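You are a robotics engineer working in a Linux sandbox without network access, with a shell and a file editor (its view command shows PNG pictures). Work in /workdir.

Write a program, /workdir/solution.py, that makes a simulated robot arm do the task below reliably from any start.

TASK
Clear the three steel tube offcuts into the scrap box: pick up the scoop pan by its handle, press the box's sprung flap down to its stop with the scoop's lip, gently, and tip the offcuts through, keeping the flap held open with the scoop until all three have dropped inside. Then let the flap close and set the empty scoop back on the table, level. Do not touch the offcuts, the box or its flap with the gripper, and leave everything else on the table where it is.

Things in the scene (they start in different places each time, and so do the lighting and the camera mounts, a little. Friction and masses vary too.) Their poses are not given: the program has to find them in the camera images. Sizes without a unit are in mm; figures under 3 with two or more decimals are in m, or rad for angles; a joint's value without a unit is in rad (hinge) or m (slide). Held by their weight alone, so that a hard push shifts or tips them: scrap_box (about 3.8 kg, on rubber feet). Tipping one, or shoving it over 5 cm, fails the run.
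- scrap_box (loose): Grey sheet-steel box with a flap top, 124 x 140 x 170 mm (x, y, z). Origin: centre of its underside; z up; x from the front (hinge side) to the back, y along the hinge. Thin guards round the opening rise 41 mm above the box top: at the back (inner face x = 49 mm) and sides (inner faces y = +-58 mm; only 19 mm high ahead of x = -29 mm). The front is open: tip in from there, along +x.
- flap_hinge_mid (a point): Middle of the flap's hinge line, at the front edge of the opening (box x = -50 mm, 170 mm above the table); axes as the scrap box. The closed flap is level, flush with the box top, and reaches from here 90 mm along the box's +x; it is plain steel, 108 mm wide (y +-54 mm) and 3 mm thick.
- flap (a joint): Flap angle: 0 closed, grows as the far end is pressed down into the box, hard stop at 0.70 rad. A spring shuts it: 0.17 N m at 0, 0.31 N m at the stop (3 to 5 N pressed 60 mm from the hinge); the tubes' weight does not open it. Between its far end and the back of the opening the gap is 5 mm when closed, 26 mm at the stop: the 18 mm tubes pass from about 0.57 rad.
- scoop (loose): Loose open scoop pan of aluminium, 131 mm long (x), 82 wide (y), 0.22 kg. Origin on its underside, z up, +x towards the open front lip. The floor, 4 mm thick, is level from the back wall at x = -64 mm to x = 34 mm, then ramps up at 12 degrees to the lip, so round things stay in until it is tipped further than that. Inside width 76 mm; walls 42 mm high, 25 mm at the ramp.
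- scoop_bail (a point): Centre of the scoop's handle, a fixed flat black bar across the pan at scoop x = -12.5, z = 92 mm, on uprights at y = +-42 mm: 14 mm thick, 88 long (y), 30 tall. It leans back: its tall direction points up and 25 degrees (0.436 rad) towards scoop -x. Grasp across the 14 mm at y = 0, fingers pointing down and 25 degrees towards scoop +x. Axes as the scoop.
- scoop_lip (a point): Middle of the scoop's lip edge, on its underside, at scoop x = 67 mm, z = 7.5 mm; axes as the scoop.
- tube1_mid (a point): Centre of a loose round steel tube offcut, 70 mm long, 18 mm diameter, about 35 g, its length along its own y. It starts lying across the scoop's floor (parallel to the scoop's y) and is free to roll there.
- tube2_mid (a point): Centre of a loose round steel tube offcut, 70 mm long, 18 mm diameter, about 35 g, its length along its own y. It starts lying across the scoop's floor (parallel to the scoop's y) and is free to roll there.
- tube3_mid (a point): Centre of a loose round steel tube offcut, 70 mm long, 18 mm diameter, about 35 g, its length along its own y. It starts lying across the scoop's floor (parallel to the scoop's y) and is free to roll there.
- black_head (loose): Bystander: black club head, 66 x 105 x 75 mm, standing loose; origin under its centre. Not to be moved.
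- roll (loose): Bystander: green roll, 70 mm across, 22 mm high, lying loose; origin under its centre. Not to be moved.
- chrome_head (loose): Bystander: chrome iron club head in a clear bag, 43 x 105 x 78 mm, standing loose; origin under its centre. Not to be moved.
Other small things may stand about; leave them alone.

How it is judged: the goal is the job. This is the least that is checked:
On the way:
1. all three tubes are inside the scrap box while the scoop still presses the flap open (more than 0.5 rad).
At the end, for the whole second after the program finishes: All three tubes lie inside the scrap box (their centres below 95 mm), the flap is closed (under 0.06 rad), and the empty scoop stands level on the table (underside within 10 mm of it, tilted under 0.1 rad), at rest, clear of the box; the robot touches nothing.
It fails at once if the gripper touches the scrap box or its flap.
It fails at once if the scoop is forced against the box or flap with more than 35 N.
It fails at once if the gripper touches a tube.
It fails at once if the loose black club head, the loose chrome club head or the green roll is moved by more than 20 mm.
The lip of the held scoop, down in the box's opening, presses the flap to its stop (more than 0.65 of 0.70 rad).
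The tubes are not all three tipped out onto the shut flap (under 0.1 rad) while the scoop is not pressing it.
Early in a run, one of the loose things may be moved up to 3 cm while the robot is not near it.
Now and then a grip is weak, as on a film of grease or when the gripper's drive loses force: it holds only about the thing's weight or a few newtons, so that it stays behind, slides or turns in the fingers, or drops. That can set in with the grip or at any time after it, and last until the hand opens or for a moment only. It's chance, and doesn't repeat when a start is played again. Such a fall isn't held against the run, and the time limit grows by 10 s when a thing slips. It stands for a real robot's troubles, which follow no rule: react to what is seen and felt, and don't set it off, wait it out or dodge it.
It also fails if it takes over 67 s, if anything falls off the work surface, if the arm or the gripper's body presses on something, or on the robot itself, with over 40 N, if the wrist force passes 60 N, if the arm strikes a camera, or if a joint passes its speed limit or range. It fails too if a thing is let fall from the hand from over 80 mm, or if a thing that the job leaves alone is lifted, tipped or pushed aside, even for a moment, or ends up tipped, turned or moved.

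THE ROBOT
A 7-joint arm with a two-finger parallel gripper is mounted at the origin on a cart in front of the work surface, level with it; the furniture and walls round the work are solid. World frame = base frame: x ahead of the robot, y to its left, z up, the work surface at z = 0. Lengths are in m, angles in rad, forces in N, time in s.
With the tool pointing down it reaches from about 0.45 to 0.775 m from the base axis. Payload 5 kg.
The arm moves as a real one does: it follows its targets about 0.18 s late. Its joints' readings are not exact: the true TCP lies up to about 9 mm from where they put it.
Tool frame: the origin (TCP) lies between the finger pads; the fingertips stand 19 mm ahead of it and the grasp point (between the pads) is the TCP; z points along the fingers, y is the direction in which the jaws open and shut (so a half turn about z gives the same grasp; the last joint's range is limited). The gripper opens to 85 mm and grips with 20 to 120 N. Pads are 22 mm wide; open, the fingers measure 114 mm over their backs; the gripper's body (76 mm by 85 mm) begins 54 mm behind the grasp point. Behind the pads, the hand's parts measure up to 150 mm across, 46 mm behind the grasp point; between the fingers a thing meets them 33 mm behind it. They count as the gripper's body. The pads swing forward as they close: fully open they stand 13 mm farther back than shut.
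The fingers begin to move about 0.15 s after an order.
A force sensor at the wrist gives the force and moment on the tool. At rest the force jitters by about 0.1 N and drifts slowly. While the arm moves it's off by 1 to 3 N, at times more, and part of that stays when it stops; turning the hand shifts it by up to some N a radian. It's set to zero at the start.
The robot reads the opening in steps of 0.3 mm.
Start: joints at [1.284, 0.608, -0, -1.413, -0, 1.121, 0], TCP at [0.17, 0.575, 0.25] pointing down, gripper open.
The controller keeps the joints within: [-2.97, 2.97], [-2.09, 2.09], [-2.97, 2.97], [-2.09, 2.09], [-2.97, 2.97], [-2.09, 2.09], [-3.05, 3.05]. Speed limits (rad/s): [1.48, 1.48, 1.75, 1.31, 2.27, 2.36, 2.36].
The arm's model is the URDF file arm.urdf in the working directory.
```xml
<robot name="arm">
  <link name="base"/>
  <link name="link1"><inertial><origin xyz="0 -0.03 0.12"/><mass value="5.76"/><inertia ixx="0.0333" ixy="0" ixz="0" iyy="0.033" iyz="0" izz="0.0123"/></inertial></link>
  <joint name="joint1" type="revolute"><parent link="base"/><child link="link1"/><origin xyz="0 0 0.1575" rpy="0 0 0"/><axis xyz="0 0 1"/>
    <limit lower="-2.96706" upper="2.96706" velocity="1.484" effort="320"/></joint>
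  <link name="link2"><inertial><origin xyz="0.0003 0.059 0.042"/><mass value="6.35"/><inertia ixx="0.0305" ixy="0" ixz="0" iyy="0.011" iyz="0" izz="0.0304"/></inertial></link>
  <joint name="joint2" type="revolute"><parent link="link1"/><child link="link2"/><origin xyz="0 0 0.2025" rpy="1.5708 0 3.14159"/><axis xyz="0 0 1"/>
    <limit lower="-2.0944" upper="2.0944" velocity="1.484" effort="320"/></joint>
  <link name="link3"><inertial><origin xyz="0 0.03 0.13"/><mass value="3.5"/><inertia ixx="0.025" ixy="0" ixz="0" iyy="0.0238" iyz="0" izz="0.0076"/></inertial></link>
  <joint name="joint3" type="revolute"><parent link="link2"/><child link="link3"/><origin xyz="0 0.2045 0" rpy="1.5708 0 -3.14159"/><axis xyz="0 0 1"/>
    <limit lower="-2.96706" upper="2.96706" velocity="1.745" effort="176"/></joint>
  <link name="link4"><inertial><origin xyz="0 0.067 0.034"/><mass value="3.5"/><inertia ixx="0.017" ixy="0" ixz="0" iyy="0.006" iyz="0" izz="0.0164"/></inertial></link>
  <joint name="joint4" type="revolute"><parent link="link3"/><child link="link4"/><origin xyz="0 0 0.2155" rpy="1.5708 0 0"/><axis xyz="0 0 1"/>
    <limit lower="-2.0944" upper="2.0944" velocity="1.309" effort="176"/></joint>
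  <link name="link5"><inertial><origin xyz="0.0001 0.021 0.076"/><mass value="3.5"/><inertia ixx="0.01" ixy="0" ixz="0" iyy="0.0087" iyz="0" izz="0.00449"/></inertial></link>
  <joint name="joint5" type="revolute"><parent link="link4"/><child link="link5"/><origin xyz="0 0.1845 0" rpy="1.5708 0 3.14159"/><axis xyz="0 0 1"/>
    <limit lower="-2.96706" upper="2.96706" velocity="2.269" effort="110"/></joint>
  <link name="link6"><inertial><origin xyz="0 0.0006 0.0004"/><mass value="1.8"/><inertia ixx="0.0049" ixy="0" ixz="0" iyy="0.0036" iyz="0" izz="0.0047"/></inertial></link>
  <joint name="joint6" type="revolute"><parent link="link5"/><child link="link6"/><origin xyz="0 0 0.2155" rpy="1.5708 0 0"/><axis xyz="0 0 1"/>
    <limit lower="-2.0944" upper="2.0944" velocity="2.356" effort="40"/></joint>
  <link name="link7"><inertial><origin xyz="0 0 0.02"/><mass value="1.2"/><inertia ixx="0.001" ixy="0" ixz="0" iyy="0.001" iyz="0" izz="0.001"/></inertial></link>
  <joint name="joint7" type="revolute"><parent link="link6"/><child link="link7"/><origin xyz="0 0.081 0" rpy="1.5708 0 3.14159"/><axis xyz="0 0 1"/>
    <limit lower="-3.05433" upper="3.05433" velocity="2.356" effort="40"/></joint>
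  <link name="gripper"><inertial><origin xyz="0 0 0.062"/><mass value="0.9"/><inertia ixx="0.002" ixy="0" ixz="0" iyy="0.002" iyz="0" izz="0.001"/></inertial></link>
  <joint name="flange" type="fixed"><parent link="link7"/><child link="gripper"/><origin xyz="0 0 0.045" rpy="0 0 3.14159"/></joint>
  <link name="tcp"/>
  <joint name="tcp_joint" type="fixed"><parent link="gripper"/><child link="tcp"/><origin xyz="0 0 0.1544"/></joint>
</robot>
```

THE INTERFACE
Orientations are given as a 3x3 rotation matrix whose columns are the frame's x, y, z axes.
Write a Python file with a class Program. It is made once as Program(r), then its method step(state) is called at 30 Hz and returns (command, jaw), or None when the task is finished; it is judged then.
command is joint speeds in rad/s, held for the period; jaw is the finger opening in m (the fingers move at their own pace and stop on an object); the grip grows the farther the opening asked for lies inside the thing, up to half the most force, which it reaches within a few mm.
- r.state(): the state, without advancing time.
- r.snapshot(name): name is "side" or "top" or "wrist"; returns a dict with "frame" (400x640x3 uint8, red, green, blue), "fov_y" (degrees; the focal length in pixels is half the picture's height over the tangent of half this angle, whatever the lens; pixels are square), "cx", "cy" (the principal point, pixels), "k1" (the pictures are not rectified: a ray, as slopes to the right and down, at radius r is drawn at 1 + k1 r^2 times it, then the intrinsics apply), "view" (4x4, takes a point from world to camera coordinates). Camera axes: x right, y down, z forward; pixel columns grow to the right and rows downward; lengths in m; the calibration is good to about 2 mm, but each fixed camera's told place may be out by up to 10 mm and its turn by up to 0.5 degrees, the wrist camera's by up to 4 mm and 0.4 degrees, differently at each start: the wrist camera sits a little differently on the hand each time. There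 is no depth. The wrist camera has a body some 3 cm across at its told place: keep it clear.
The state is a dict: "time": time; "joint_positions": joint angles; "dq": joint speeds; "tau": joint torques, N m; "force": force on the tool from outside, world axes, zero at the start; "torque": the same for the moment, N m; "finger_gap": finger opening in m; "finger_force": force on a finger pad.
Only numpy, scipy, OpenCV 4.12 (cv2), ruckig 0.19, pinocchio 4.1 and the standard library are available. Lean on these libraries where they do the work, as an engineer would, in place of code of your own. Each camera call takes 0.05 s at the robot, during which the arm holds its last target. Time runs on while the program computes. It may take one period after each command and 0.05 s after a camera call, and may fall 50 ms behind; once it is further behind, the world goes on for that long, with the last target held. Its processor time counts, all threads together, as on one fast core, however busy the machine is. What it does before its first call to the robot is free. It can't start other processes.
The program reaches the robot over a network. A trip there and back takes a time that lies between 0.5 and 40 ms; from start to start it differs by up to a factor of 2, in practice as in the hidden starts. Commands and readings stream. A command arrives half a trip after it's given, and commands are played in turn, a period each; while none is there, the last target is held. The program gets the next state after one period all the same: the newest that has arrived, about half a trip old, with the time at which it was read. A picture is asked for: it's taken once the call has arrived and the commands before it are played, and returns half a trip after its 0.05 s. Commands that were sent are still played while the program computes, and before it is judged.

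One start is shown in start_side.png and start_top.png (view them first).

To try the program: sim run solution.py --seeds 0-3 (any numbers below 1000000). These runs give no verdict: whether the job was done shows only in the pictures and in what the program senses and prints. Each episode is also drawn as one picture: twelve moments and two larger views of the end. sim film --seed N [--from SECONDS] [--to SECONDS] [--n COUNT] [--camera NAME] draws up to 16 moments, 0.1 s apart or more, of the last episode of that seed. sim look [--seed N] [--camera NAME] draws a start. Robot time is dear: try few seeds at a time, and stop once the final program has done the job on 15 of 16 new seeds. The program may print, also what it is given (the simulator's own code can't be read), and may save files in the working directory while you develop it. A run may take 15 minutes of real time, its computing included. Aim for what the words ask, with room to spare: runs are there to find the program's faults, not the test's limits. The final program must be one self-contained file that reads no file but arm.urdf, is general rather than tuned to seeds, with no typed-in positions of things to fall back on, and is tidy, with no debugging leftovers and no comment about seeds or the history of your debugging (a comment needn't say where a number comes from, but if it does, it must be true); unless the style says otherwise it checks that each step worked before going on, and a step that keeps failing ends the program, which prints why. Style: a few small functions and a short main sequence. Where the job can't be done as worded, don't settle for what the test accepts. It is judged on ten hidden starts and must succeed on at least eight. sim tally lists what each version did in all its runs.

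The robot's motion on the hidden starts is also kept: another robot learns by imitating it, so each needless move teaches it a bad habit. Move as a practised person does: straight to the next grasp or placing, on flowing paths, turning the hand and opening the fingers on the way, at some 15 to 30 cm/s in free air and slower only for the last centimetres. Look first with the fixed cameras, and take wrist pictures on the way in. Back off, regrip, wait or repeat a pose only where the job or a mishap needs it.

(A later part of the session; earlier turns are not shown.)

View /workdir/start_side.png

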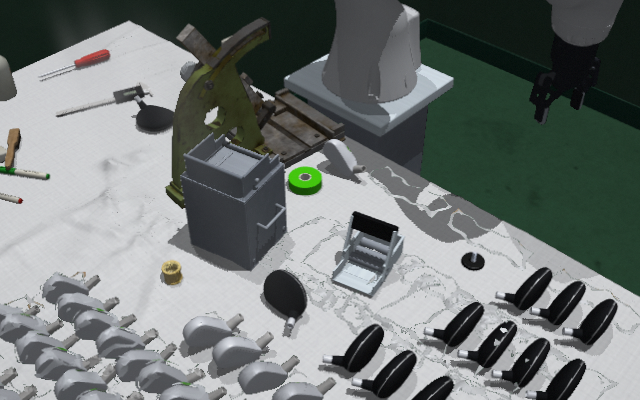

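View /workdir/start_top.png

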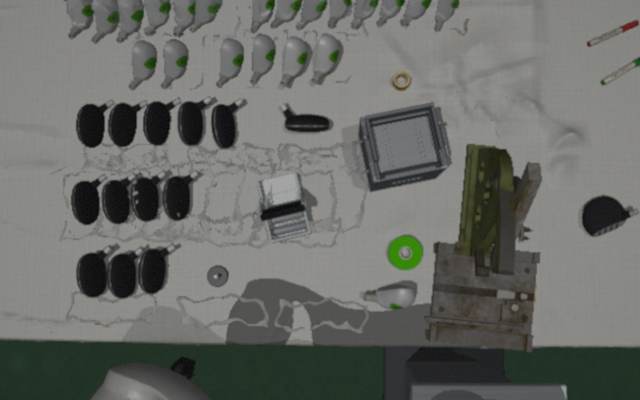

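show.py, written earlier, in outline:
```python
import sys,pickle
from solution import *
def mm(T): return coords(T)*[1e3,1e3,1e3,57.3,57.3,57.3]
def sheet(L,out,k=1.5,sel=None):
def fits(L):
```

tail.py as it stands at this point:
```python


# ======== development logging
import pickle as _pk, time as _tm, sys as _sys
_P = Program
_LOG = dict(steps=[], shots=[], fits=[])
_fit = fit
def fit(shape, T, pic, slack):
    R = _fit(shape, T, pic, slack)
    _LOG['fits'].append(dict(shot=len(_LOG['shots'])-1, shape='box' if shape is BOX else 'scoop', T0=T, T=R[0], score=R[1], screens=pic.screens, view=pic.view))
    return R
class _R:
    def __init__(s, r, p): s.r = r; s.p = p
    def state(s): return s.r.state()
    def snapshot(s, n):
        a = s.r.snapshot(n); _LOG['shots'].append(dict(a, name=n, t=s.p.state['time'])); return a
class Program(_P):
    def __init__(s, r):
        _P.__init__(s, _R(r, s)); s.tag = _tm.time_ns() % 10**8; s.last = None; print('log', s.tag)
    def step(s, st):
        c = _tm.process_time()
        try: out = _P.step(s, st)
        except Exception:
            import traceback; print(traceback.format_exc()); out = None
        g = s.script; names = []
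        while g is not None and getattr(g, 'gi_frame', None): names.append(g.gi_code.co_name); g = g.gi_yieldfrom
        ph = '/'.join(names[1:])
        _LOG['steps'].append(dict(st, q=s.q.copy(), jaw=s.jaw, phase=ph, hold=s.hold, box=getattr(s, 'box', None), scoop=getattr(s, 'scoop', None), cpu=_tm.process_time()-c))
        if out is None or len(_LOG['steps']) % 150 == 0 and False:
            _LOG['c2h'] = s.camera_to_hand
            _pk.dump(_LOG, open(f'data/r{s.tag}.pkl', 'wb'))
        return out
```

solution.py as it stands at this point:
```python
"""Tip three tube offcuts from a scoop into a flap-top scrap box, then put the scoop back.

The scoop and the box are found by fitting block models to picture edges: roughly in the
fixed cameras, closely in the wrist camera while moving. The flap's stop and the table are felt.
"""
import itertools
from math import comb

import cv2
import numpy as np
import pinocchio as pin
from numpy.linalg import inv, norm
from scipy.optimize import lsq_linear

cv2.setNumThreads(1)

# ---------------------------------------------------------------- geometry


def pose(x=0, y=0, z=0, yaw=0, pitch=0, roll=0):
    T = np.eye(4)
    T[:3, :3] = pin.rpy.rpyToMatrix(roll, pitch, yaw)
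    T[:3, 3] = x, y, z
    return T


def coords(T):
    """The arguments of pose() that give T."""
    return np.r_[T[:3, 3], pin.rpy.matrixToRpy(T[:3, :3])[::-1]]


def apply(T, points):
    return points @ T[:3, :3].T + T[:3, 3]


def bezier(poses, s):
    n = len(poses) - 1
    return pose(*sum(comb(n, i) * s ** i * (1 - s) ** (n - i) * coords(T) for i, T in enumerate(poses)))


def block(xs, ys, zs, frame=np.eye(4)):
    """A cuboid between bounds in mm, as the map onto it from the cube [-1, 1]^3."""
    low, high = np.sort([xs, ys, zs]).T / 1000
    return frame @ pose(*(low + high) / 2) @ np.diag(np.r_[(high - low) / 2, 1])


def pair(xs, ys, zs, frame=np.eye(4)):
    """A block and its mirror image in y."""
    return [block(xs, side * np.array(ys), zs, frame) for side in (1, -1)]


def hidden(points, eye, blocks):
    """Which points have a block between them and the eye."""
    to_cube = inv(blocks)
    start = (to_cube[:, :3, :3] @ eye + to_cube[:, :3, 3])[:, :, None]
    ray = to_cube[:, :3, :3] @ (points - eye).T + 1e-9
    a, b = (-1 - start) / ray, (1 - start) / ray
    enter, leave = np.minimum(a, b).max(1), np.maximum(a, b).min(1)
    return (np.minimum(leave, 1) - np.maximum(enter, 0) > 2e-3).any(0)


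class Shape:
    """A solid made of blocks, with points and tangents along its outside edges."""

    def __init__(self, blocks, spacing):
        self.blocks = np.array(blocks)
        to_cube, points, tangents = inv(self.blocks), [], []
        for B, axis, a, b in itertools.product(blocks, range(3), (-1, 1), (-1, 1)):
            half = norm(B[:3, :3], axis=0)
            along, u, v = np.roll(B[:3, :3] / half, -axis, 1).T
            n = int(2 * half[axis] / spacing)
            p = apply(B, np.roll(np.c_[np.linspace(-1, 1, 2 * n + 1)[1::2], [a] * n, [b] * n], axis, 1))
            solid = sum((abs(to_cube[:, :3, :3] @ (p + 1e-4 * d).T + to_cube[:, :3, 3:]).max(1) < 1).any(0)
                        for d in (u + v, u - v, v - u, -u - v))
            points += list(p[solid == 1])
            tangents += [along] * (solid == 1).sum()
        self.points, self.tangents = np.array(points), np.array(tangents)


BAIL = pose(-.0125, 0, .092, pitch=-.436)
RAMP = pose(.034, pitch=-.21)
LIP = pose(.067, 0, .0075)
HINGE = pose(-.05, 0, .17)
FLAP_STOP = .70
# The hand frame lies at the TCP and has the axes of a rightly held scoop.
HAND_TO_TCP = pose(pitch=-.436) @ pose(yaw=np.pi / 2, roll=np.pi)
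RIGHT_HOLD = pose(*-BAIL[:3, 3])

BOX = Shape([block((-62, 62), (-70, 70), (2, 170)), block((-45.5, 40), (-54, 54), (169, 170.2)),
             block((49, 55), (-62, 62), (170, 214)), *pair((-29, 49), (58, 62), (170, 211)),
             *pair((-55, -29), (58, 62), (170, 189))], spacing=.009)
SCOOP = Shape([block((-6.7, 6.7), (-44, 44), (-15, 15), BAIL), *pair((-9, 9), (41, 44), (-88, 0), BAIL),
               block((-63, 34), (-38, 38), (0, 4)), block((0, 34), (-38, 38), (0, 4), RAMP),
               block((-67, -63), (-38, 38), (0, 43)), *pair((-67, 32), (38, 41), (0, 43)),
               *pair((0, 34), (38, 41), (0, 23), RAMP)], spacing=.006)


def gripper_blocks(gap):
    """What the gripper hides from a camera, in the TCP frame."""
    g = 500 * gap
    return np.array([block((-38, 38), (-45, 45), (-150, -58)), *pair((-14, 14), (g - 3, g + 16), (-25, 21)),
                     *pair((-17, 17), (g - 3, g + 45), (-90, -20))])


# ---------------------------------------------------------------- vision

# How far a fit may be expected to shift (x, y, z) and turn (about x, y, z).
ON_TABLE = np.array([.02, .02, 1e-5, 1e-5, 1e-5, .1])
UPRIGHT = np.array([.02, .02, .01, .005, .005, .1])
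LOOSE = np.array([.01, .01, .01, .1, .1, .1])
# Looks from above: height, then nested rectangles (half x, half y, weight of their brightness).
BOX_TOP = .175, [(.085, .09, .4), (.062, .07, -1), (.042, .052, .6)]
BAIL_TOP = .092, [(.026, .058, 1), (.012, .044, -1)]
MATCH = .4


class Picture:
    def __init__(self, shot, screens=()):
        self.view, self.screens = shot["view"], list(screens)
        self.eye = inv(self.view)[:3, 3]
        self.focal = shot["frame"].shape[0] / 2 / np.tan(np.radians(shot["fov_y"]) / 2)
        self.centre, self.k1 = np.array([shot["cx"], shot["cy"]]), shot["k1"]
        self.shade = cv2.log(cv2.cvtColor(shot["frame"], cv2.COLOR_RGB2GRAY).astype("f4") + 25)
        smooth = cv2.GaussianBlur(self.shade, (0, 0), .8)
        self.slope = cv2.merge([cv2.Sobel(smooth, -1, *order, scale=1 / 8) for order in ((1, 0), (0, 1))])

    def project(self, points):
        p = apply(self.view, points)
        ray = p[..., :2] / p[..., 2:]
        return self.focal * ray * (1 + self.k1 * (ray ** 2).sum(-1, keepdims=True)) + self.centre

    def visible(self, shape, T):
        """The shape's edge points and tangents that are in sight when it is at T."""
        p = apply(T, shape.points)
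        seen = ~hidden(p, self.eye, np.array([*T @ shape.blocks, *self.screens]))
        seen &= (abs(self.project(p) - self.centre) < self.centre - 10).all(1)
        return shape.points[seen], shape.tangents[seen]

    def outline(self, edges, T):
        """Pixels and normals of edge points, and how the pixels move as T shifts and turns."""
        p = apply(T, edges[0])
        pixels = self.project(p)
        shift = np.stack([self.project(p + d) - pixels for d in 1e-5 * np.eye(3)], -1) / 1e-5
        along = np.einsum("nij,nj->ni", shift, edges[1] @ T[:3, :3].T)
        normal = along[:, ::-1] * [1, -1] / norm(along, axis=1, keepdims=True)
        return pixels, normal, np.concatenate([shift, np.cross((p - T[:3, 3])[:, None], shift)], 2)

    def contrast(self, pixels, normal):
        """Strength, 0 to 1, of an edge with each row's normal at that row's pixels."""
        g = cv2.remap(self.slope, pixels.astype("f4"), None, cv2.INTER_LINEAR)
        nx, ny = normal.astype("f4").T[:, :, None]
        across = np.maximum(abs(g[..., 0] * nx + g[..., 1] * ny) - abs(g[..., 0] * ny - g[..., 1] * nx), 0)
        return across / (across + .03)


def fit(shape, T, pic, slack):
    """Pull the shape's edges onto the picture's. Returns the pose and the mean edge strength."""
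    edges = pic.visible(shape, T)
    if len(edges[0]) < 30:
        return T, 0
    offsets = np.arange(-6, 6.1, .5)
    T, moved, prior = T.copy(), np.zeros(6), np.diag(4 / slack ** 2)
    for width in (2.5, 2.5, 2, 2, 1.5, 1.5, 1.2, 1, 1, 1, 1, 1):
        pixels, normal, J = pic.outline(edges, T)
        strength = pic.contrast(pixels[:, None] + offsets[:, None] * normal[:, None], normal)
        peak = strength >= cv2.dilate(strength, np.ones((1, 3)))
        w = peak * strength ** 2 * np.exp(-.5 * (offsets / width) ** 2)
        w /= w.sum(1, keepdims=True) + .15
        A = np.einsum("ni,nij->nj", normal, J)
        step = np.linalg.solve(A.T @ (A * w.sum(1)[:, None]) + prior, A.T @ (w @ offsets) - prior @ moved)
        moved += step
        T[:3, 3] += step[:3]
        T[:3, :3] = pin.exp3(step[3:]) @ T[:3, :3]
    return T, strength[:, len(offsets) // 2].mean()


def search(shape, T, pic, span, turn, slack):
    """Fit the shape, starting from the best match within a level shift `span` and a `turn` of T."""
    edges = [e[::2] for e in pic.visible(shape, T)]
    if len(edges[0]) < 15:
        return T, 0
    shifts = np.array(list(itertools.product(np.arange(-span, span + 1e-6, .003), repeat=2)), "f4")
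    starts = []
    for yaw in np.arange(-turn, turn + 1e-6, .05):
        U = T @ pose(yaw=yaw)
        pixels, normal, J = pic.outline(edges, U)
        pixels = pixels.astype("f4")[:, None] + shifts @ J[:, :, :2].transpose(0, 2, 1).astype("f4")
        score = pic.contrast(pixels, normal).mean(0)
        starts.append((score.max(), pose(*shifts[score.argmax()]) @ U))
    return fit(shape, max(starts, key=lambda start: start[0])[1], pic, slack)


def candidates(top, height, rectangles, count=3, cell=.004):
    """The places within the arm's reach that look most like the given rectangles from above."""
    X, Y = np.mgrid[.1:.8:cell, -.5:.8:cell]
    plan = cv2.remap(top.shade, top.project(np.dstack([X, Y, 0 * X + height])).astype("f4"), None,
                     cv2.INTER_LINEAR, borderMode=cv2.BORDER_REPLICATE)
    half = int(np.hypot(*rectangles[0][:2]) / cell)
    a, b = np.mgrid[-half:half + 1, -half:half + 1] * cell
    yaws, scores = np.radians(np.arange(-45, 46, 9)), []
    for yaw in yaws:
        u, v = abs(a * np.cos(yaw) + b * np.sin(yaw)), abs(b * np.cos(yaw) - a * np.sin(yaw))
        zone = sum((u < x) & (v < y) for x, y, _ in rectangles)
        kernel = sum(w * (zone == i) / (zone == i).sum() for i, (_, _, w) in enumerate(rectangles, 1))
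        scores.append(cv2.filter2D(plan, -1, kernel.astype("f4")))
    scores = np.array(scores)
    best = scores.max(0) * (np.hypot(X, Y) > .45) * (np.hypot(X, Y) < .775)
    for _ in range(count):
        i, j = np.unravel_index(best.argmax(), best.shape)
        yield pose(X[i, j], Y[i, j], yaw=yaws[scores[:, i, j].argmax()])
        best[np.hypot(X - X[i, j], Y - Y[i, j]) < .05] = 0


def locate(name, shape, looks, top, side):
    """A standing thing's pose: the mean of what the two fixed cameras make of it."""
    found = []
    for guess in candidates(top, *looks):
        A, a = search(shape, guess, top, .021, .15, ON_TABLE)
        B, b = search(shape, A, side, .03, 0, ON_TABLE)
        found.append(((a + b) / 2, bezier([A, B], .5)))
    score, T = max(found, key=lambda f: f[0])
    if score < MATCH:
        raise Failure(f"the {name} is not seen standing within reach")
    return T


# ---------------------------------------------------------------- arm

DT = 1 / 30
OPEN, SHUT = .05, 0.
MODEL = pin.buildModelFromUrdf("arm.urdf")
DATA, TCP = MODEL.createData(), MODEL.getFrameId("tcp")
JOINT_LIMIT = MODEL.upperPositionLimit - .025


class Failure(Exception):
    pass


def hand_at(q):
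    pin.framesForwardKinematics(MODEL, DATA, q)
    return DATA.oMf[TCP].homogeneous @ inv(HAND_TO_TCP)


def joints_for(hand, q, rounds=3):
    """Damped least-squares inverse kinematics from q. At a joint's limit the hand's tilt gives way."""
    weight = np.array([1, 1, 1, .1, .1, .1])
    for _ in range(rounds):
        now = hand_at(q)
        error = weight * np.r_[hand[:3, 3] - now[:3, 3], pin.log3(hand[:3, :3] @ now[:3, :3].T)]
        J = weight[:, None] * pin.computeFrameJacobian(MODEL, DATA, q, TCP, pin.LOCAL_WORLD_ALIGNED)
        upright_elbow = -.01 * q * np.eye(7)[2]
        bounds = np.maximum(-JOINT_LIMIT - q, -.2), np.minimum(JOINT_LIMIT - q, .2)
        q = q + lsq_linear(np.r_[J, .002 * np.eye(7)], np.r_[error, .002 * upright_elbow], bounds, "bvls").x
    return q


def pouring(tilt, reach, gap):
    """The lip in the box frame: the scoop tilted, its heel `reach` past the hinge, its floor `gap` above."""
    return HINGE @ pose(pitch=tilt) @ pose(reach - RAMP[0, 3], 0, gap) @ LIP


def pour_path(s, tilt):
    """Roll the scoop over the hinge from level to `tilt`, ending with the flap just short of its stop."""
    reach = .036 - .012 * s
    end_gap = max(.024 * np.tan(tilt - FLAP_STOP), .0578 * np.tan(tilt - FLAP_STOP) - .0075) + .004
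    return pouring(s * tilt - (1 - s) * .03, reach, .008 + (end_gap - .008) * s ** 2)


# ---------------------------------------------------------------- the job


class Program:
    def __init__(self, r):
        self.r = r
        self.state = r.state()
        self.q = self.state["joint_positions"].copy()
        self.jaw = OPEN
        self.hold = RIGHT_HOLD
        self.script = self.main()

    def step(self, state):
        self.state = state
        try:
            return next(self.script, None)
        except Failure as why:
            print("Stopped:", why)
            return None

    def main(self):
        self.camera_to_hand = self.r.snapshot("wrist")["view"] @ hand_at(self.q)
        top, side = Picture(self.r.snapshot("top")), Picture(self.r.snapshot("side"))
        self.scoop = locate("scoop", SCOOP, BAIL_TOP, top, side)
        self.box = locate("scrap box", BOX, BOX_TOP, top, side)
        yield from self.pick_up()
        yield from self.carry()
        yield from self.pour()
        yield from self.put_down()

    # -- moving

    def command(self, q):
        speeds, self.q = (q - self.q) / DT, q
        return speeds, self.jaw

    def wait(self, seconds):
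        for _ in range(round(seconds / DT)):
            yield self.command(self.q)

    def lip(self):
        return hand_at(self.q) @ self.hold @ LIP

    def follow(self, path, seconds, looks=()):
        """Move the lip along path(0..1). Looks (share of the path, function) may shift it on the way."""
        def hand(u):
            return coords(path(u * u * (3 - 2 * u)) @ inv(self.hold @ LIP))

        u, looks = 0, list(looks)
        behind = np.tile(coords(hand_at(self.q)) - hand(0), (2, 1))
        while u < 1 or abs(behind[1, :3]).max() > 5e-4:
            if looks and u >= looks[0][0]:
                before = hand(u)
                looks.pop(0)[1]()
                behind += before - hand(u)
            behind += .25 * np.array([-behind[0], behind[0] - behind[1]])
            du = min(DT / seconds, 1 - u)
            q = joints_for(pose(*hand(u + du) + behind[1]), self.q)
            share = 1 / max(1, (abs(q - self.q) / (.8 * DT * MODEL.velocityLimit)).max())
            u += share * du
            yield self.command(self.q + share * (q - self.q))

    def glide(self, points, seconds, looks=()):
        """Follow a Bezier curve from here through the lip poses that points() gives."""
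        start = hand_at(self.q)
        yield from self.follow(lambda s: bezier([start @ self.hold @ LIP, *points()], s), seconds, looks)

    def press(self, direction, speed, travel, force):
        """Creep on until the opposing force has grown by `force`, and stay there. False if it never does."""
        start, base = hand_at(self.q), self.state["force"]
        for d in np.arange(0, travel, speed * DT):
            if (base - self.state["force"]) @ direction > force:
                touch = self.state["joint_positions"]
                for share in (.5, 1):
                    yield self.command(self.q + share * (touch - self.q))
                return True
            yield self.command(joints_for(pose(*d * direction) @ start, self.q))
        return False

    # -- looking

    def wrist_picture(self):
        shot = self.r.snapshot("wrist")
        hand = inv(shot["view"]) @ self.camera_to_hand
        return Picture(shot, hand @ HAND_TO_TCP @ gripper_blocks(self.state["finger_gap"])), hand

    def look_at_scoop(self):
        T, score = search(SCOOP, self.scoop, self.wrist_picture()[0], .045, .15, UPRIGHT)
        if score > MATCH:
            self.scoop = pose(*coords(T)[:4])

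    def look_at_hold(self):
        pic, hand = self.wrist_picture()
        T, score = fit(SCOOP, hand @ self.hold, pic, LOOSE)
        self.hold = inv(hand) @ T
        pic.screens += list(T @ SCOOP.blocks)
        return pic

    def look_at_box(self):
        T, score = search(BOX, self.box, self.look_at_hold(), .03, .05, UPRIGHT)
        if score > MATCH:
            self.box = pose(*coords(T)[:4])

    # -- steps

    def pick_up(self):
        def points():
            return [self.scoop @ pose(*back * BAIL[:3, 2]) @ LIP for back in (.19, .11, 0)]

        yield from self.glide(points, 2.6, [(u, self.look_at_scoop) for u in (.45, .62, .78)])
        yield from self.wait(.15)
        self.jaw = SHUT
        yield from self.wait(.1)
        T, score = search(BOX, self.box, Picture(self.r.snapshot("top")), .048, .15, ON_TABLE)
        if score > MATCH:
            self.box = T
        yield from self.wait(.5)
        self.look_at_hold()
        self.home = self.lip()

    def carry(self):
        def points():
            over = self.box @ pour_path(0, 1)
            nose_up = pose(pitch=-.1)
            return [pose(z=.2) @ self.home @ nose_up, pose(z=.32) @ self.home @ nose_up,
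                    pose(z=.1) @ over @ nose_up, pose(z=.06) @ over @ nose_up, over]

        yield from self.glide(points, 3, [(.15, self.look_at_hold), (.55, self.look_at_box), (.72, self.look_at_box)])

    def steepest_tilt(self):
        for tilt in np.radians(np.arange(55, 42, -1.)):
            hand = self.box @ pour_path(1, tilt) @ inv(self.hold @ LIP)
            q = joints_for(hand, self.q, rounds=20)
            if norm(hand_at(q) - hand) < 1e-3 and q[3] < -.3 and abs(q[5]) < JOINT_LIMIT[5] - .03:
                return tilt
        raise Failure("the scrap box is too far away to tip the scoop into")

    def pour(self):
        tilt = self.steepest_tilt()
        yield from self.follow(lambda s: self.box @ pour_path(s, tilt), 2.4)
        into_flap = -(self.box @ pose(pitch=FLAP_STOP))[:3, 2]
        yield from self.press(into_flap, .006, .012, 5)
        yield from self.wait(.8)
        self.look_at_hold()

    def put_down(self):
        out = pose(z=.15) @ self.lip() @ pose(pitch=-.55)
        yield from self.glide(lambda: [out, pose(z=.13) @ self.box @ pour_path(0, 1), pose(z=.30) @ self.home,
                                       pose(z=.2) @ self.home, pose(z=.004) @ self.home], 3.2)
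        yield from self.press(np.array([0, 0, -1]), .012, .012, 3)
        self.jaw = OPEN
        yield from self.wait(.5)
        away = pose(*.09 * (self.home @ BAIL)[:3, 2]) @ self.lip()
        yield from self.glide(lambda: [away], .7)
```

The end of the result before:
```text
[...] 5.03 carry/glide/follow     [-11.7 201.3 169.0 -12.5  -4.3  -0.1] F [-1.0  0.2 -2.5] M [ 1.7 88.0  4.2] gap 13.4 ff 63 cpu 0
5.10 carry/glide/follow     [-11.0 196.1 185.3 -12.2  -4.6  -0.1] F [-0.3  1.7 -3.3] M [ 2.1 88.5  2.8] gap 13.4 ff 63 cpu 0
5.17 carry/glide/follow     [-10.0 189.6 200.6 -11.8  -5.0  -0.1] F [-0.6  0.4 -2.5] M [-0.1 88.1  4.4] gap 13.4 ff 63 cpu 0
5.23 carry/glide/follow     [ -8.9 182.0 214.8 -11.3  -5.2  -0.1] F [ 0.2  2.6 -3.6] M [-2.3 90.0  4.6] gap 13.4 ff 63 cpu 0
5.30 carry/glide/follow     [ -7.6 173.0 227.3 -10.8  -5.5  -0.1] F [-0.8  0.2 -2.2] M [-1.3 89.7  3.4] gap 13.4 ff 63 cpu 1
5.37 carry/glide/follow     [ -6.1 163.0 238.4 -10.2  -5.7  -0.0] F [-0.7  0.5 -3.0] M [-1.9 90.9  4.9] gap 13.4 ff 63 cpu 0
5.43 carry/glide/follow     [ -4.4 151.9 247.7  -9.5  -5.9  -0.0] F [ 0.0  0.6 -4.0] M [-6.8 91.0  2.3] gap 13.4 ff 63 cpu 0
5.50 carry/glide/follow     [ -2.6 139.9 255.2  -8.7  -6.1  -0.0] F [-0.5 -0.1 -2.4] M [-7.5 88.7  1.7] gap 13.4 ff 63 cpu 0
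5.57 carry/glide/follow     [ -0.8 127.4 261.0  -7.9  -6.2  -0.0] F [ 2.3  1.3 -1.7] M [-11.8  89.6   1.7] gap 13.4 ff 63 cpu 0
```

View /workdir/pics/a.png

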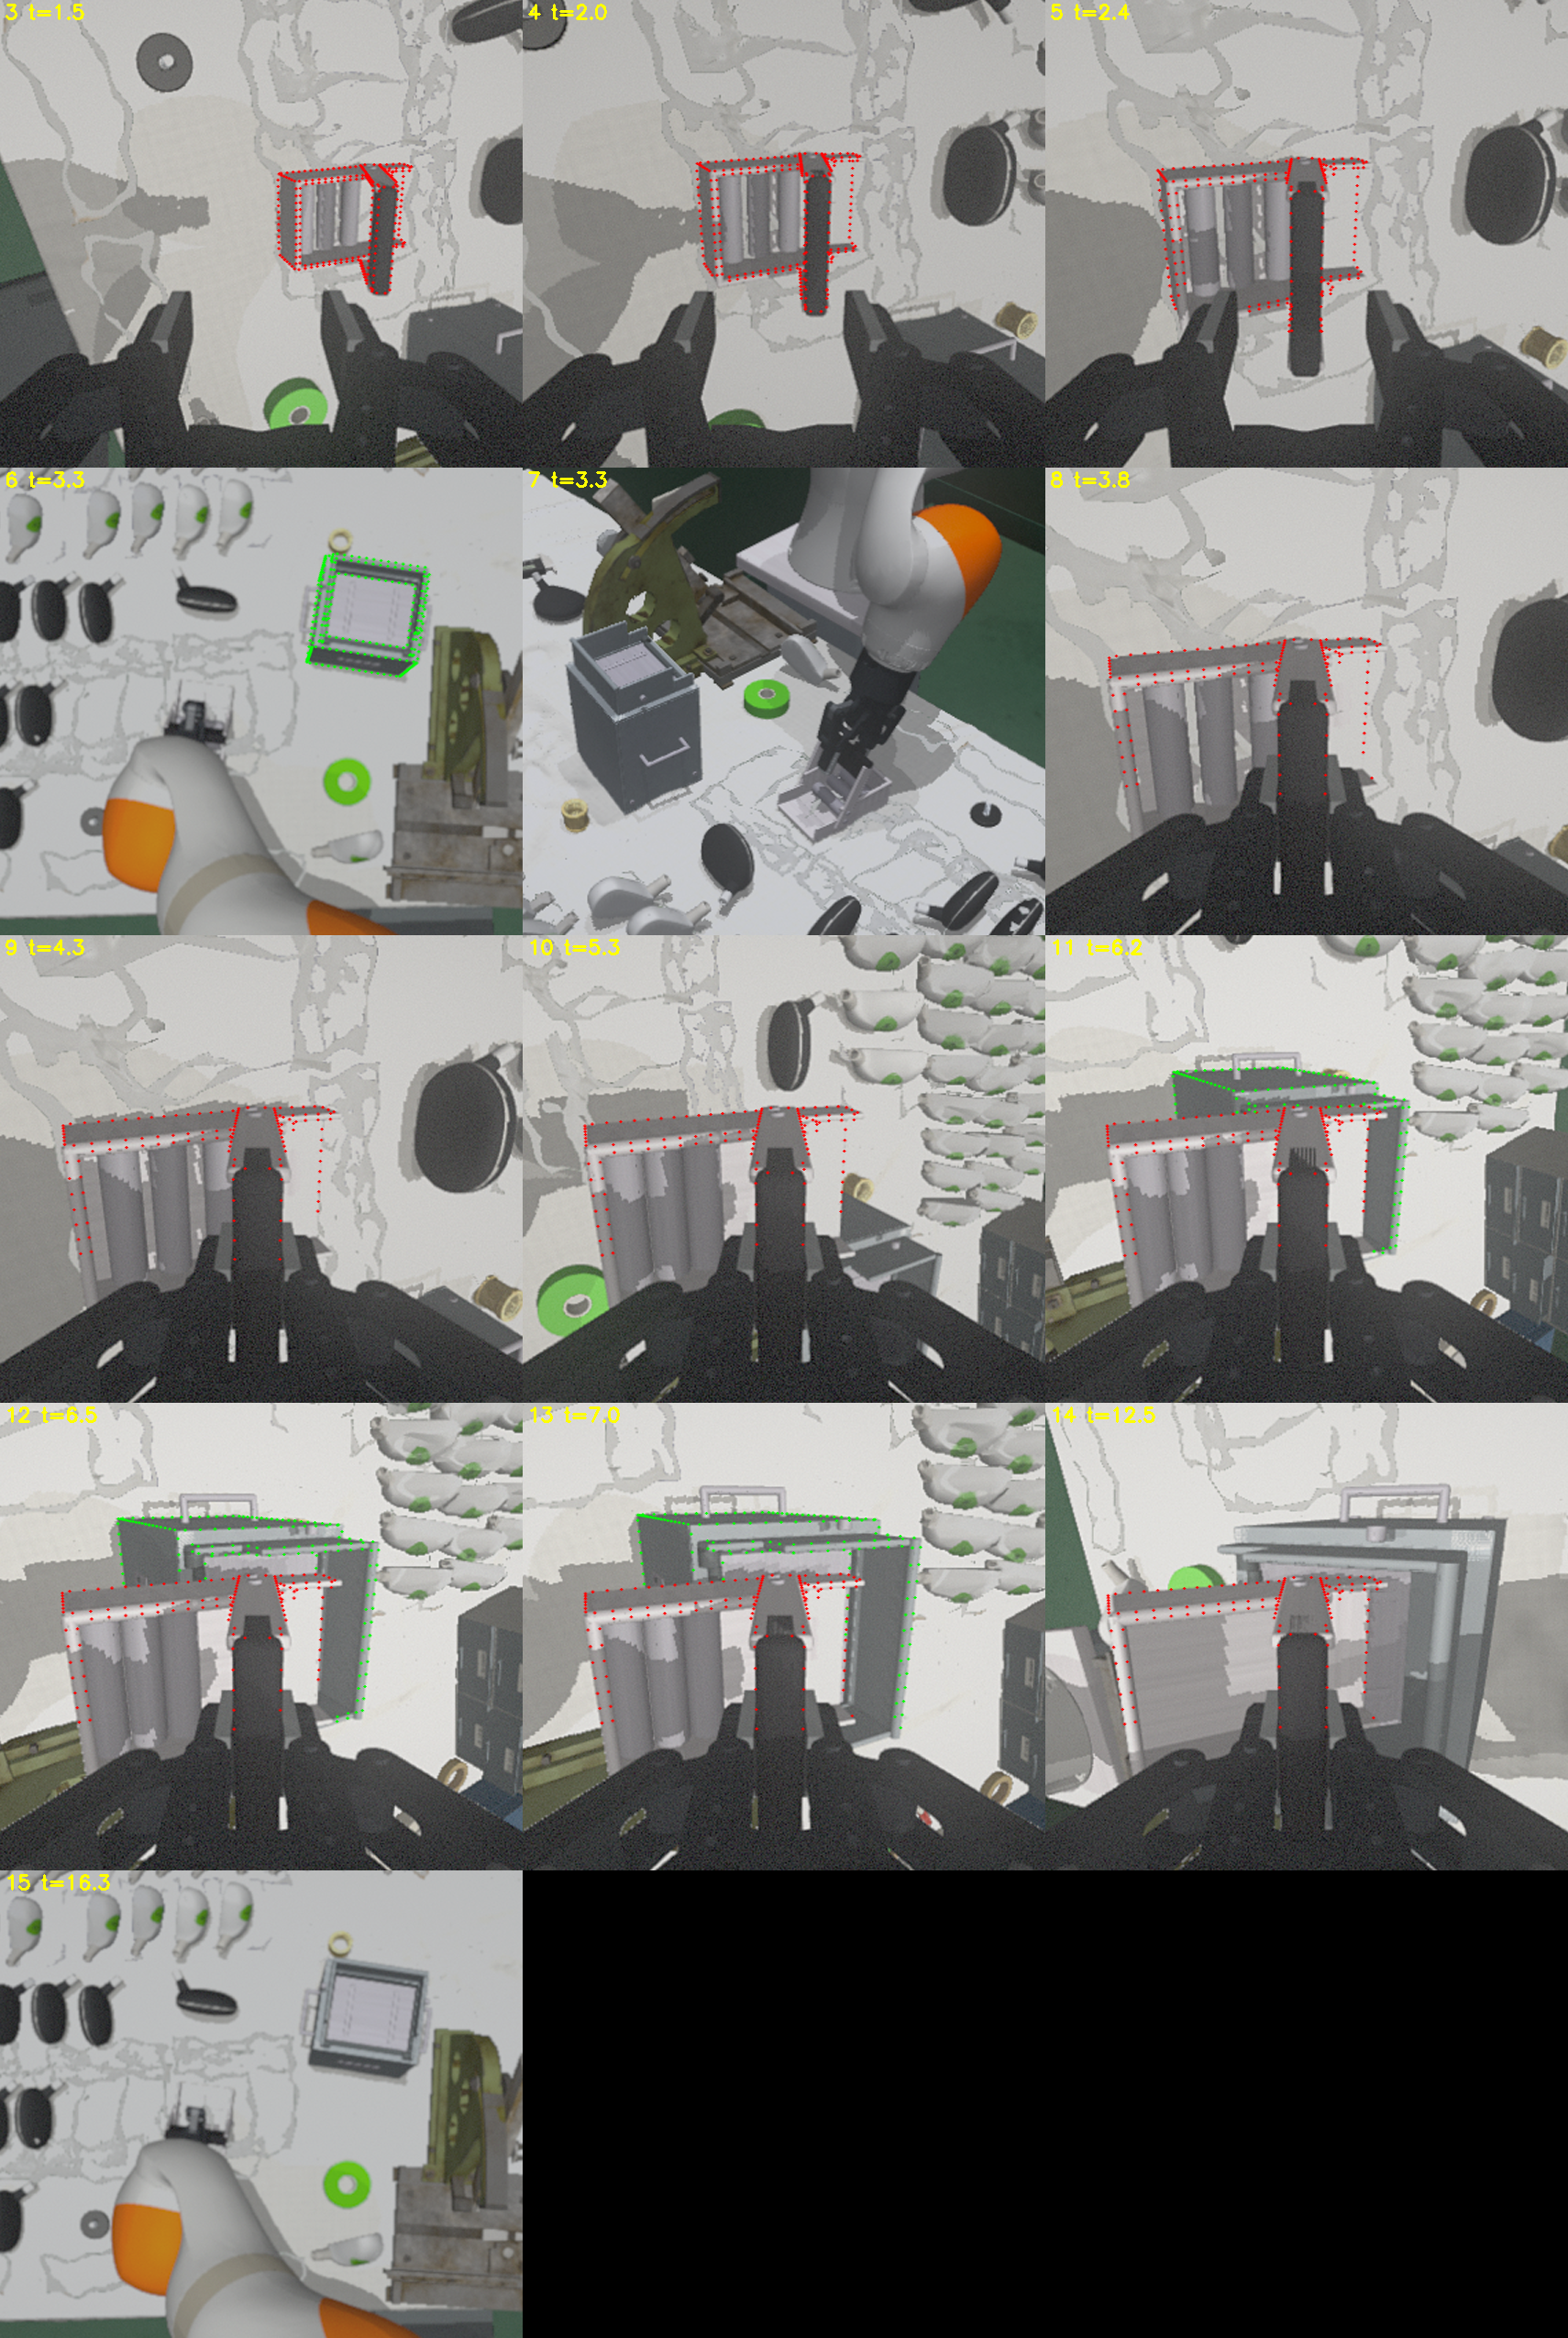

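```bash
cd /workdir; sim film --seed 4 --from 7.9 --to 10.2 --n 16 --camera wrist
```

```text
picture: /workdir/pics/part_0_4.png
```

View /workdir/pics/part_0_4.png

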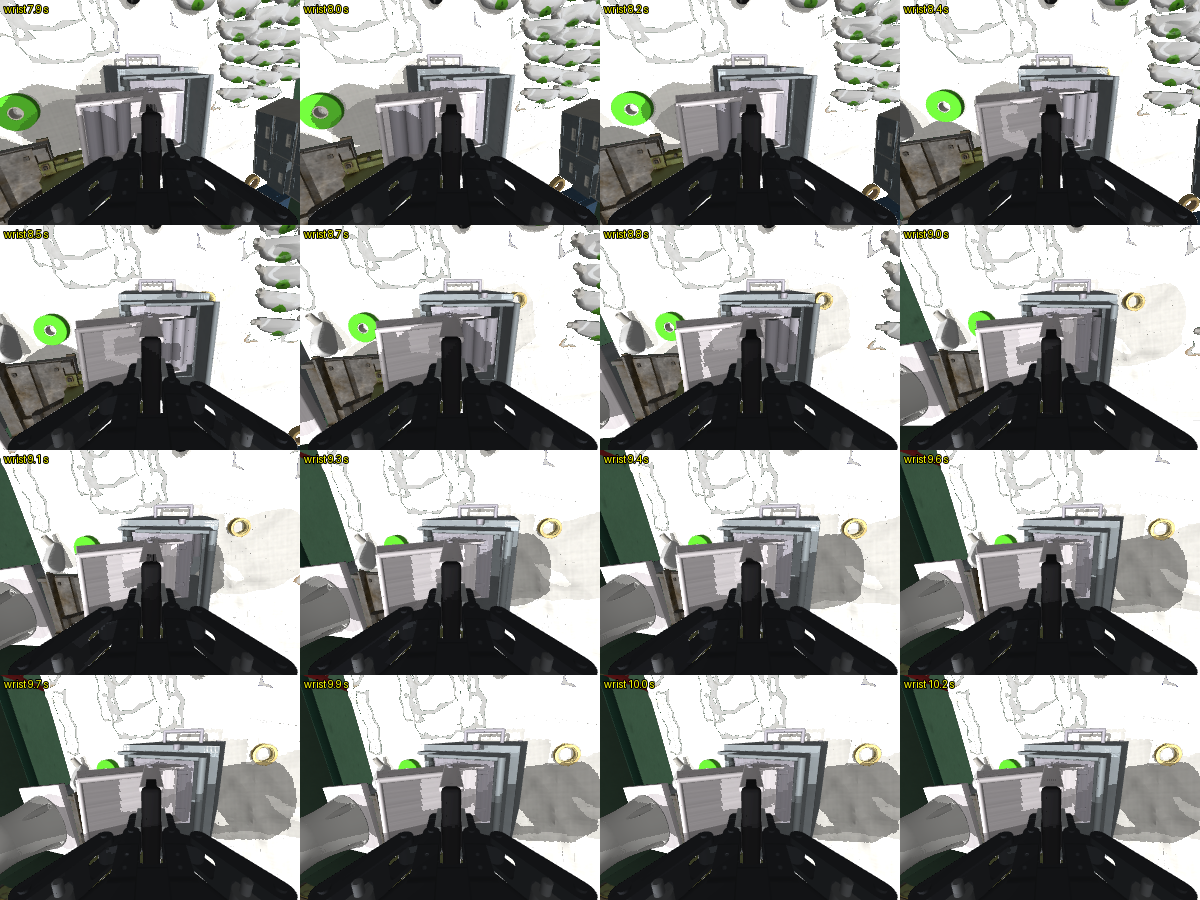

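```bash
cd /workdir; python - <<'E'
s=open('solution.py').read()
a=s.index("def search(");b=s.index("def candidates")
s=s[:a]+'''def search(shape, T, pic, spans, slack, frame=None):
    """Fit the shape, starting from the best match within shifts and turns `spans` about a frame near T."""
    edges = [e[::2] for e in pic.visible(shape, T)]
    if len(edges[0]) < 15:
        return T, 0
    frame = T if frame is None else frame
    steps = [step * np.arange(-round(span / step), round(span / step) + 1) for span, step in zip(spans, GRID)]
    moves = np.array(np.meshgrid(*steps)).reshape(6, -1).T
    pixels, normal, J = pic.outline(edges, T)
    to_world = np.kron(np.eye(2), T[:3, :3]) @ pin.SE3(inv(T) @ frame).action
    pixels = pixels.astype("f4")[:, None] + moves.astype("f4") @ (J @ to_world).transpose(0, 2, 1).astype("f4")
    score = pic.contrast(pixels, normal).mean(0) - .002 * norm(moves / GRID, axis=1)
    best = moves[score.argmax()]
    return fit(shape, frame @ pose(*best[:3], *best[:2:-1]) @ inv(frame) @ T, pic, slack)


def level(shift, turn):
    """Search spans for a thing that may have slid and turned on the table."""
    return shift, shift, 0, 0, 0, turn


'''+s[b:]
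s=s.replace("top, .021, .15, ON_TABLE","top, level(.021, .15), ON_TABLE").replace("side, .03, 0, ON_TABLE","side, level(.03, 0), ON_TABLE")
s=s.replace("MATCH = .4\n","GRID = np.array([.003, .003, .003, .05, .05, .05])\nIN_FINGERS = .009, 0, .021, .1, .3, 0\nMATCH = .36\n")
s=s.replace("- .0075) + .004","- .0075) + .001").replace(".008 + (end_gap - .008)",".007 + (end_gap - .007)").replace("upperPositionLimit - .025","upperPositionLimit - .02")
s=s.replace('''class Failure(Exception):
    pass
''','''class Failure(Exception):
    """The job cannot go on."""


class Mishap(Exception):
    """A step went wrong in a way that another try may mend."""
''')
a=s.index("class Program:")
s=s[:a]+'''class Program:
    def __init__(self, r):
        self.r, self.state = r, r.state()
        self.q, self.speeds, self.jaw = self.state["joint_positions"].copy(), np.zeros(7), OPEN
        self.hold = RIGHT_HOLD      # the scoop in the hand frame
        self.grasped = None         # the same when the fingers closed; None unless the grip is trusted
        self.holding = self.emptied = False
        self.weak_steps = 0
        self.script = self.main()

    def step(self, state):
        self.state = state
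        try:
            return next(self.script, None)
        except Failure as why:
            print("Stopped:", why)
            return None

    def main(self):
        self.survey()
        for attempt in range(ATTEMPTS):
            try:
                if attempt:
                    yield from self.recover()
                if not self.emptied:
                    yield from self.pick_up()
                    yield from self.carry()
                    yield from self.pour()
                    yield from self.put_down(margin=.004)
                yield from self.withdraw()
                self.check_result()
                return
            except Mishap as what:
                print(f"At {self.state['time']:.1f} s: {what}")
                self.grasped = None
        raise Failure(f"{ATTEMPTS} tries went wrong")

    # -- moving

    def go(self, q):
        """Command one period, then feel for a lost or weak grip."""
        self.speeds, self.q = (q - self.q) / DT, q
        yield self.speeds, self.jaw
        self.weak_steps = self.weak_steps + 1 if self.state["finger_force"] < FIRM else 0
        if self.holding and self.state["finger_gap"] < .008:
            self.holding = False
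            raise Mishap("the scoop left the fingers")
        if self.grasped is not None and self.weak_steps > 8:
            raise Mishap("the grip is weak")

    def wait(self, seconds):
        for _ in range(round(seconds / DT)):
            yield from self.go(self.q)

    def brake(self):
        for speeds in np.linspace(self.speeds, 0, 8)[1:]:
            yield from self.go(self.q + speeds * DT)

    def stop_dead(self):
        """Take the lagging target back to where the arm is."""
        here = self.state["joint_positions"]
        while self.speeds.any():
            most = .8 * DT * MODEL.velocityLimit
            yield from self.go(self.q + (here - self.q) / max(1, (abs(here - self.q) / most).max()))

    def lip(self):
        return hand_at(self.q) @ self.hold @ LIP

    def follow(self, path, seconds, looks=()):
        """Move the lip along path(0..1). Looks (share of the time, function) may shift the path on the way."""
        def hand(u):
            return coords(path(u * u * (3 - 2 * u)) @ inv(self.hold @ LIP))

        u, looks, limit = 0, list(looks), max(KNOCK, norm(self.state["force"]) + 5)
        offset = np.tile(coords(hand_at(self.q)) - hand(0), (2, 1))     # fades out through two filters
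        while u < 1 or norm(offset[1, :3]) > 1e-3:
            if norm(self.state["force"]) > limit:
                yield from self.stop_dead()
                raise Mishap("the hand met something")
            if looks and u >= looks[0][0]:
                before = hand(u)
                looks.pop(0)[1]()
                offset += before - hand(u)
            offset += .25 * np.array([-offset[0], offset[0] - offset[1]])
            du = min(DT / seconds / max(1, norm(offset[1, :3]) / .015), 1 - u)
            q = joints_for(pose(*hand(u + du) + offset[1]), self.q)
            share = 1 / max(1, (abs(q - self.q) / (.8 * DT * MODEL.velocityLimit)).max())
            u += share * du
            yield from self.go(self.q + share * (q - self.q))

    def glide(self, points, seconds, looks=()):
        """Follow a Bezier curve from here through the lip poses that points() gives."""
        start = hand_at(self.q)
        yield from self.follow(lambda s: bezier([start @ self.hold @ LIP, *points()], s), seconds, looks)

    def press(self, direction, travel, force):
        """Creep on until the opposing force has grown by `force`, and stay there. False if it never does."""
        start, base = hand_at(self.q), self.state["force"]
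        for d in np.arange(0, travel, CREEP * DT):
            if (base - self.state["force"]) @ direction > force or norm(self.state["force"]) > KNOCK:
                yield from self.stop_dead()
                return True
            yield from self.go(joints_for(pose(*d * direction) @ start, self.q))
        return False

    # -- looking

    def survey(self):
        self.hand_in_camera = self.r.snapshot("wrist")["view"] @ hand_at(self.q)
        top, side = Picture(self.r.snapshot("top")), Picture(self.r.snapshot("side"))
        self.scoop = locate("scoop", SCOOP, BAIL_TOP, top, side)
        self.box = locate("scrap box", BOX, BOX_TOP, top, side)
        self.clear_flap = None

    def wrist_picture(self):
        """A picture, and where the hand was when it was taken."""
        shot = self.r.snapshot("wrist")
        hand = inv(shot["view"]) @ self.hand_in_camera
        return Picture(shot, hand @ HAND_TO_TCP @ gripper_blocks(self.state["finger_gap"])), hand

    def look_at_scoop(self):
        T, score = search(SCOOP, self.scoop, self.wrist_picture()[0], level(.048, .2), UPRIGHT)
        self.seen = score > MATCH
        if self.seen:
            self.scoop = pose(*coords(T)[:4])

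    def look_at_hold(self):
        pic, hand = self.wrist_picture()
        T, score = search(SCOOP, hand @ self.hold, pic, IN_FINGERS, LOOSE, hand @ HAND_TO_TCP)
        if score > MATCH:
            self.hold = inv(hand) @ T
        if self.grasped is not None:
            shift, turn = np.split(coords(inv(self.grasped) @ self.hold), 2)
            if score <= MATCH or norm(shift) > .009 or norm(turn) > .08:
                raise Mishap("the scoop has slipped in the fingers")
        pic.screens += list(T @ SCOOP.blocks)
        return pic

    def look_at_box(self, pic, slack):
        T, score = search(BOX, self.box, pic, level(.051, .1), slack)
        self.seen = score > BOX_MATCH
        if self.seen:
            self.box = pose(*coords(T)[:4])

    def look_at_flap(self):
        """The flap as the top camera sees it, in the box's own coordinates."""
        top = Picture(self.r.snapshot("top"))
        self.look_at_box(top, ON_TABLE)
        x, y = np.mgrid[-.04:.038:.002, -.04:.04:.002]
        return top.sample(apply(self.box, np.dstack([x, y, 0 * x + HINGE[2, 3]])))

    def check_result(self):
        self.look_at_scoop()
        if not self.seen:
            raise Mishap("the scoop is not seen standing on the table")
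        change = self.look_at_flap() - self.clear_flap
        if np.mean(abs(change - np.median(change)) > .15) > .04:
            self.emptied = False
            raise Mishap("the flap is not shut and clear")

    # -- steps

    def pick_up(self):
        distance = norm((self.scoop @ LIP - self.lip())[:3, 3])

        def points():
            return [self.scoop @ pose(*back * distance * BAIL[:3, 2]) @ LIP for back in (.45, .27, 0)]

        looks = [(u, self.look_at_scoop) for u in (.45, .62, .78)]
        yield from self.glide(points, .7 + distance / .22, looks)
        if not self.seen:
            raise Mishap("the scoop is not seen under the hand")
        self.jaw = SHUT
        yield from self.wait(.1)
        flap = self.look_at_flap()
        self.clear_flap = flap if self.clear_flap is None else self.clear_flap
        yield from self.wait(.45)
        if not .01 < self.state["finger_gap"] < .017:
            raise Mishap("the fingers did not close on the handle")
        self.holding = True
        self.look_at_hold()
        self.grasped, self.home = self.hold, pose(*coords(self.lip())[:4])

    def carry(self):
        def points():
            over, nose_up = self.box @ pour_path(0, 0), pose(pitch=-.1)
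            return [pose(z=.2) @ self.home @ nose_up, pose(z=.32) @ self.home @ nose_up,
                    pose(z=.11) @ over @ nose_up, pose(z=.07) @ over @ nose_up, over]

        def from_side():
            self.look_at_box(Picture(self.r.snapshot("side")), ON_TABLE)

        def from_wrist():
            self.look_at_box(self.look_at_hold(), UPRIGHT)

        def last_look():
            from_wrist()
            if not self.seen:
                raise Mishap("the box is not seen under the scoop")

        yield from self.glide(points, 3, [(.16, self.look_at_hold), (.45, from_side), (.72, from_wrist), (.82, last_look)])

    def steepest_tilt(self):
        q = self.q
        for tilt in np.radians(np.arange(55, 43, -.5)):
            hand = self.box @ pour_path(1, tilt) @ inv(self.hold @ LIP)
            q = joints_for(hand, q, rounds=10)
            if norm(hand_at(q) - hand) < 1e-3 and q[3] < -.25:
                return tilt
        raise Failure("the scrap box is too far away to tip the scoop into")

    def pour(self):
        tilt, open_flap = self.steepest_tilt(), self.box @ HINGE @ pose(pitch=FLAP_STOP)
        yield from self.follow(lambda s: self.box @ pour_path(s, tilt), 2.4)
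        felt = yield from self.press(-open_flap[:3, 2], .014, 4)
        yield from self.wait(.4)
        self.look_at_hold()
        if not felt or (inv(open_flap) @ self.lip())[2, 3] > .005:
            raise Mishap("the flap's stop was not felt")
        self.emptied = True

    def put_down(self, margin):
        """Take the scoop back to its place, feeling for the table over the last `margin`, and let go."""
        lip = self.lip()
        across, height = norm((lip - self.home)[:2, 3]), (lip - self.home)[2, 3]
        points = [pose(z=z) @ self.home for z in (height, .7 * height, margin)]
        if norm((lip - self.box)[:2, 3]) < .12:
            out = pose(z=.33 - lip[2, 3]) @ lip @ pose(pitch=-.57 * coords(lip)[4])
            points = [bezier([lip, out], .8), pose(z=.13) @ self.box @ pour_path(0, 0),
                      *[pose(z=z) @ self.home for z in (.3, .2, margin)]]
        if height > margin:
            yield from self.glide(lambda: points, 1 + (across + height) / .17, [(.75, self.look_at_hold)])
        yield from self.press(np.array([0, 0, -1]), min(height, margin) + .008, 2.5)
        self.scoop = pose(*coords(self.lip() @ inv(LIP))[:4])
        yield from self.let_go()

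    def let_go(self):
        self.jaw, self.holding, self.grasped, self.hold = OPEN, False, None, RIGHT_HOLD
        yield from self.wait(.35)

    def withdraw(self):
        away = pose(*.07 * (self.lip() @ BAIL)[:3, 2]) @ self.lip()
        yield from self.glide(lambda: [away], .6)

    def recover(self):
        """Stop, set the scoop down if it is still in the fingers, and find it again."""
        yield from self.brake()
        if self.holding:
            self.look_at_hold()
            yield from self.put_down(margin=.015)
        else:
            yield from self.let_go()
        self.look_at_scoop()
        if not self.seen:
            yield from self.wait(1)
            for n in ("top", "side", "wrist"): self.r.snapshot(n)
            raise Failure("lost")
'''
s=s.replace("OPEN, SHUT = .05, 0.\n","OPEN, SHUT = .05, 0.\nFIRM, KNOCK, CREEP = 30, 18, .007\nATTEMPTS = 5\n").replace("MATCH = .36\n","MATCH, BOX_MATCH = .36, .5\n")
s=s.replace('''    def visible(''','''    def sample(self, points):
        """Log brightness at a grid of world points."""
        return cv2.remap(self.shade, self.project(points).astype("f4"), None, cv2.INTER_LINEAR,
                         borderMode=cv2.BORDER_REPLICATE)

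    def visible(''')
s=s.replace('''cv2.remap(top.shade, top.project(np.dstack([X, Y, 0 * X + height])).astype("f4"), None,
                     cv2.INTER_LINEAR, borderMode=cv2.BORDER_REPLICATE)''','top.sample(np.dstack([X, Y, 0 * X + height]))')
open('solution.py','w').write(s)
t=open('tail.py').read()
t=t.replace("s.camera_to_hand","s.hand_in_camera").replace("        g = s.script;","""        if out is not None and FAULT:
            t0, t1, jaw = FAULT
            if st['time'] > t0 and s.jaw > 0: s.cured = True
            if t0 < st['time'] < t1 and not getattr(s, 'cured', 0): out = out[0], jaw
        g = s.script;""").replace("_P = Program","_P = Program\nFAULT = None")
open('tail.py','w').write(t)
E
cat > mk.sh <<'E'
# mk.sh name seeds [fault]
cat solution.py tail.py > $1.py; [ -n "$3" ] && echo "FAULT = $3" >> $1.py
sim run $1.py --seeds $2 | grep -v '^  printed'
E
cat > t.py <<'E'
from show import *
import glob,time
# replay the wide in-hand search and the wide box search on stored pictures, from disturbed starts
rng=np.random.default_rng(0);E=[];EB=[]
for fn in glob.glob('data/r*.pkl'):
    L=pickle.load(open(fn,'rb'))
    for f in L['fits']:
        sh=L['shots'][f['shot']]
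        if sh['name']!='wrist' or sh['t']<3.5: continue
        hand=inv(sh['view'])@L['c2h'];tcp=hand@HAND_TO_TCP
        for k in range(4):
          if f['shape']=='scoop':
            pic=Picture(sh,f['screens'][:5]);d=pose(*(rng.uniform(-1,1,6)*[.006,0,.018,0,.25,.05]*(k>0)))
            t=time.process_time();T,sc=search(SCOOP,tcp@d@inv(tcp)@f['T'],pic,IN_FINGERS,LOOSE,tcp);e=mm(inv(f['T'])@T);E.append((k,norm(e[:3]),norm(e[3:]),sc,time.process_time()-t))
          else:
            pic=Picture(sh,f['screens']);d=rng.uniform(-1,1,2)*.012*k
            t=time.process_time();T,sc=search(BOX,pose(*d)@f['T']@pose(yaw=.03),pic,level(.051,.1),UPRIGHT);e=mm(inv(f['T'])@T);EB.append((k,norm(e[:3]),norm(e[3:]),sc,time.process_time()-t))
np.set_printoptions(precision=3)
for X in(np.array(E),np.array(EB)):
    for k in range(4): print(k,np.percentile(X[X[:,0]==k,1:],[0,50,90,100],axis=0).T.ravel())
    print(X[X[:,1]>5])
E
OMP_NUM_THREADS=1 python t.py
```

```text
0 [0.008 0.060 0.254 2.411 0.005 0.033 0.150 1.935 0.404 0.564 0.619 0.637 0.010 0.013 0.015 0.018]
1 [ 0.024  0.267  1.607 12.316  0.013  0.220  1.640 10.918  0.378  0.565  0.618  0.637  0.010  0.013  0.015  0.019]
2 [ 0.023  0.439  9.671 13.763  0.004  0.751  2.677 10.311  0.296  0.559  0.607  0.628  0.010  0.013  0.016  0.017]
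3 [ 0.010  0.254  7.513 13.656  0.015  0.327  1.512  4.016  0.377  0.552  0.610  0.634  0.010  0.013  0.016  0.019]
[[ 2.000  8.644  1.100  0.491  0.013]
 [ 2.000  5.451  0.652  0.458  0.017]
 [ 1.000 12.212  2.076  0.378  0.015]
 [ 2.000 12.815  0.846  0.382  0.015]
 [ 2.000 10.257  1.752  0.404  0.016]
 [ 3.000 13.656  1.106  0.377  0.015]
 [ 2.000  9.707  0.675  0.461  0.015]
 [ 3.000  9.378  1.513  0.499  0.015]
 [ 3.000  9.553  1.078  0.445  0.016]
 [ 2.000 10.220  6.979  0.358  0.016]
 [ 2.000  6.373 10.151  0.515  0.014]
 [ 2.000  5.636 10.311  0.550  0.015]
 [ 1.000  9.692  1.502  0.480  0.013]
 [ 2.000  8.323  9.240  0.409  0.011]
 [ 1.000 12.316 10.918  0.445  0.012]
 [ 2.000  9.347  1.348  0.544  0.011]
 [ 3.000  9.420  1.123  0.552  0.011]
 [ 3.000  8.456  0.858  0.496  0.012]
 [ 2.000 10.603  1.363  0.475  0.012]
 [ 2.000 13.763  4.813  0.296  0.010]
 [ 2.000  8.518  0.690  0.542  0.017]
 [ 1.000  8.496  0.896  0.471  0.017]
 [ 3.000  7.895  3.319  0.460  0.014]]
0 [0.143 0.438 0.823 1.177 0.115 0.166 0.466 0.801 0.630 0.716 0.742 0.768 0.007 0.012 0.014 0.015]
1 [0.148 0.448 0.890 1.409 0.113 0.178 0.495 0.884 0.619 0.718 0.745 0.763 0.007 0.011 0.013 0.016]
2 [0.035 0.440 1.310 1.702 0.051 0.161 0.871 1.351 0.625 0.713 0.741 0.767 0.007 0.011 0.014 0.015]
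3 [ 0.171  0.451  3.659 35.163  0.057  0.163  1.349  1.719  0.000  0.704  0.740  0.765  0.000  0.011  0.013  0.014]
[[ 3.000 21.537  1.016  0.586  0.006]
 [ 3.000 35.163  1.719  0.000  0.000]]
```

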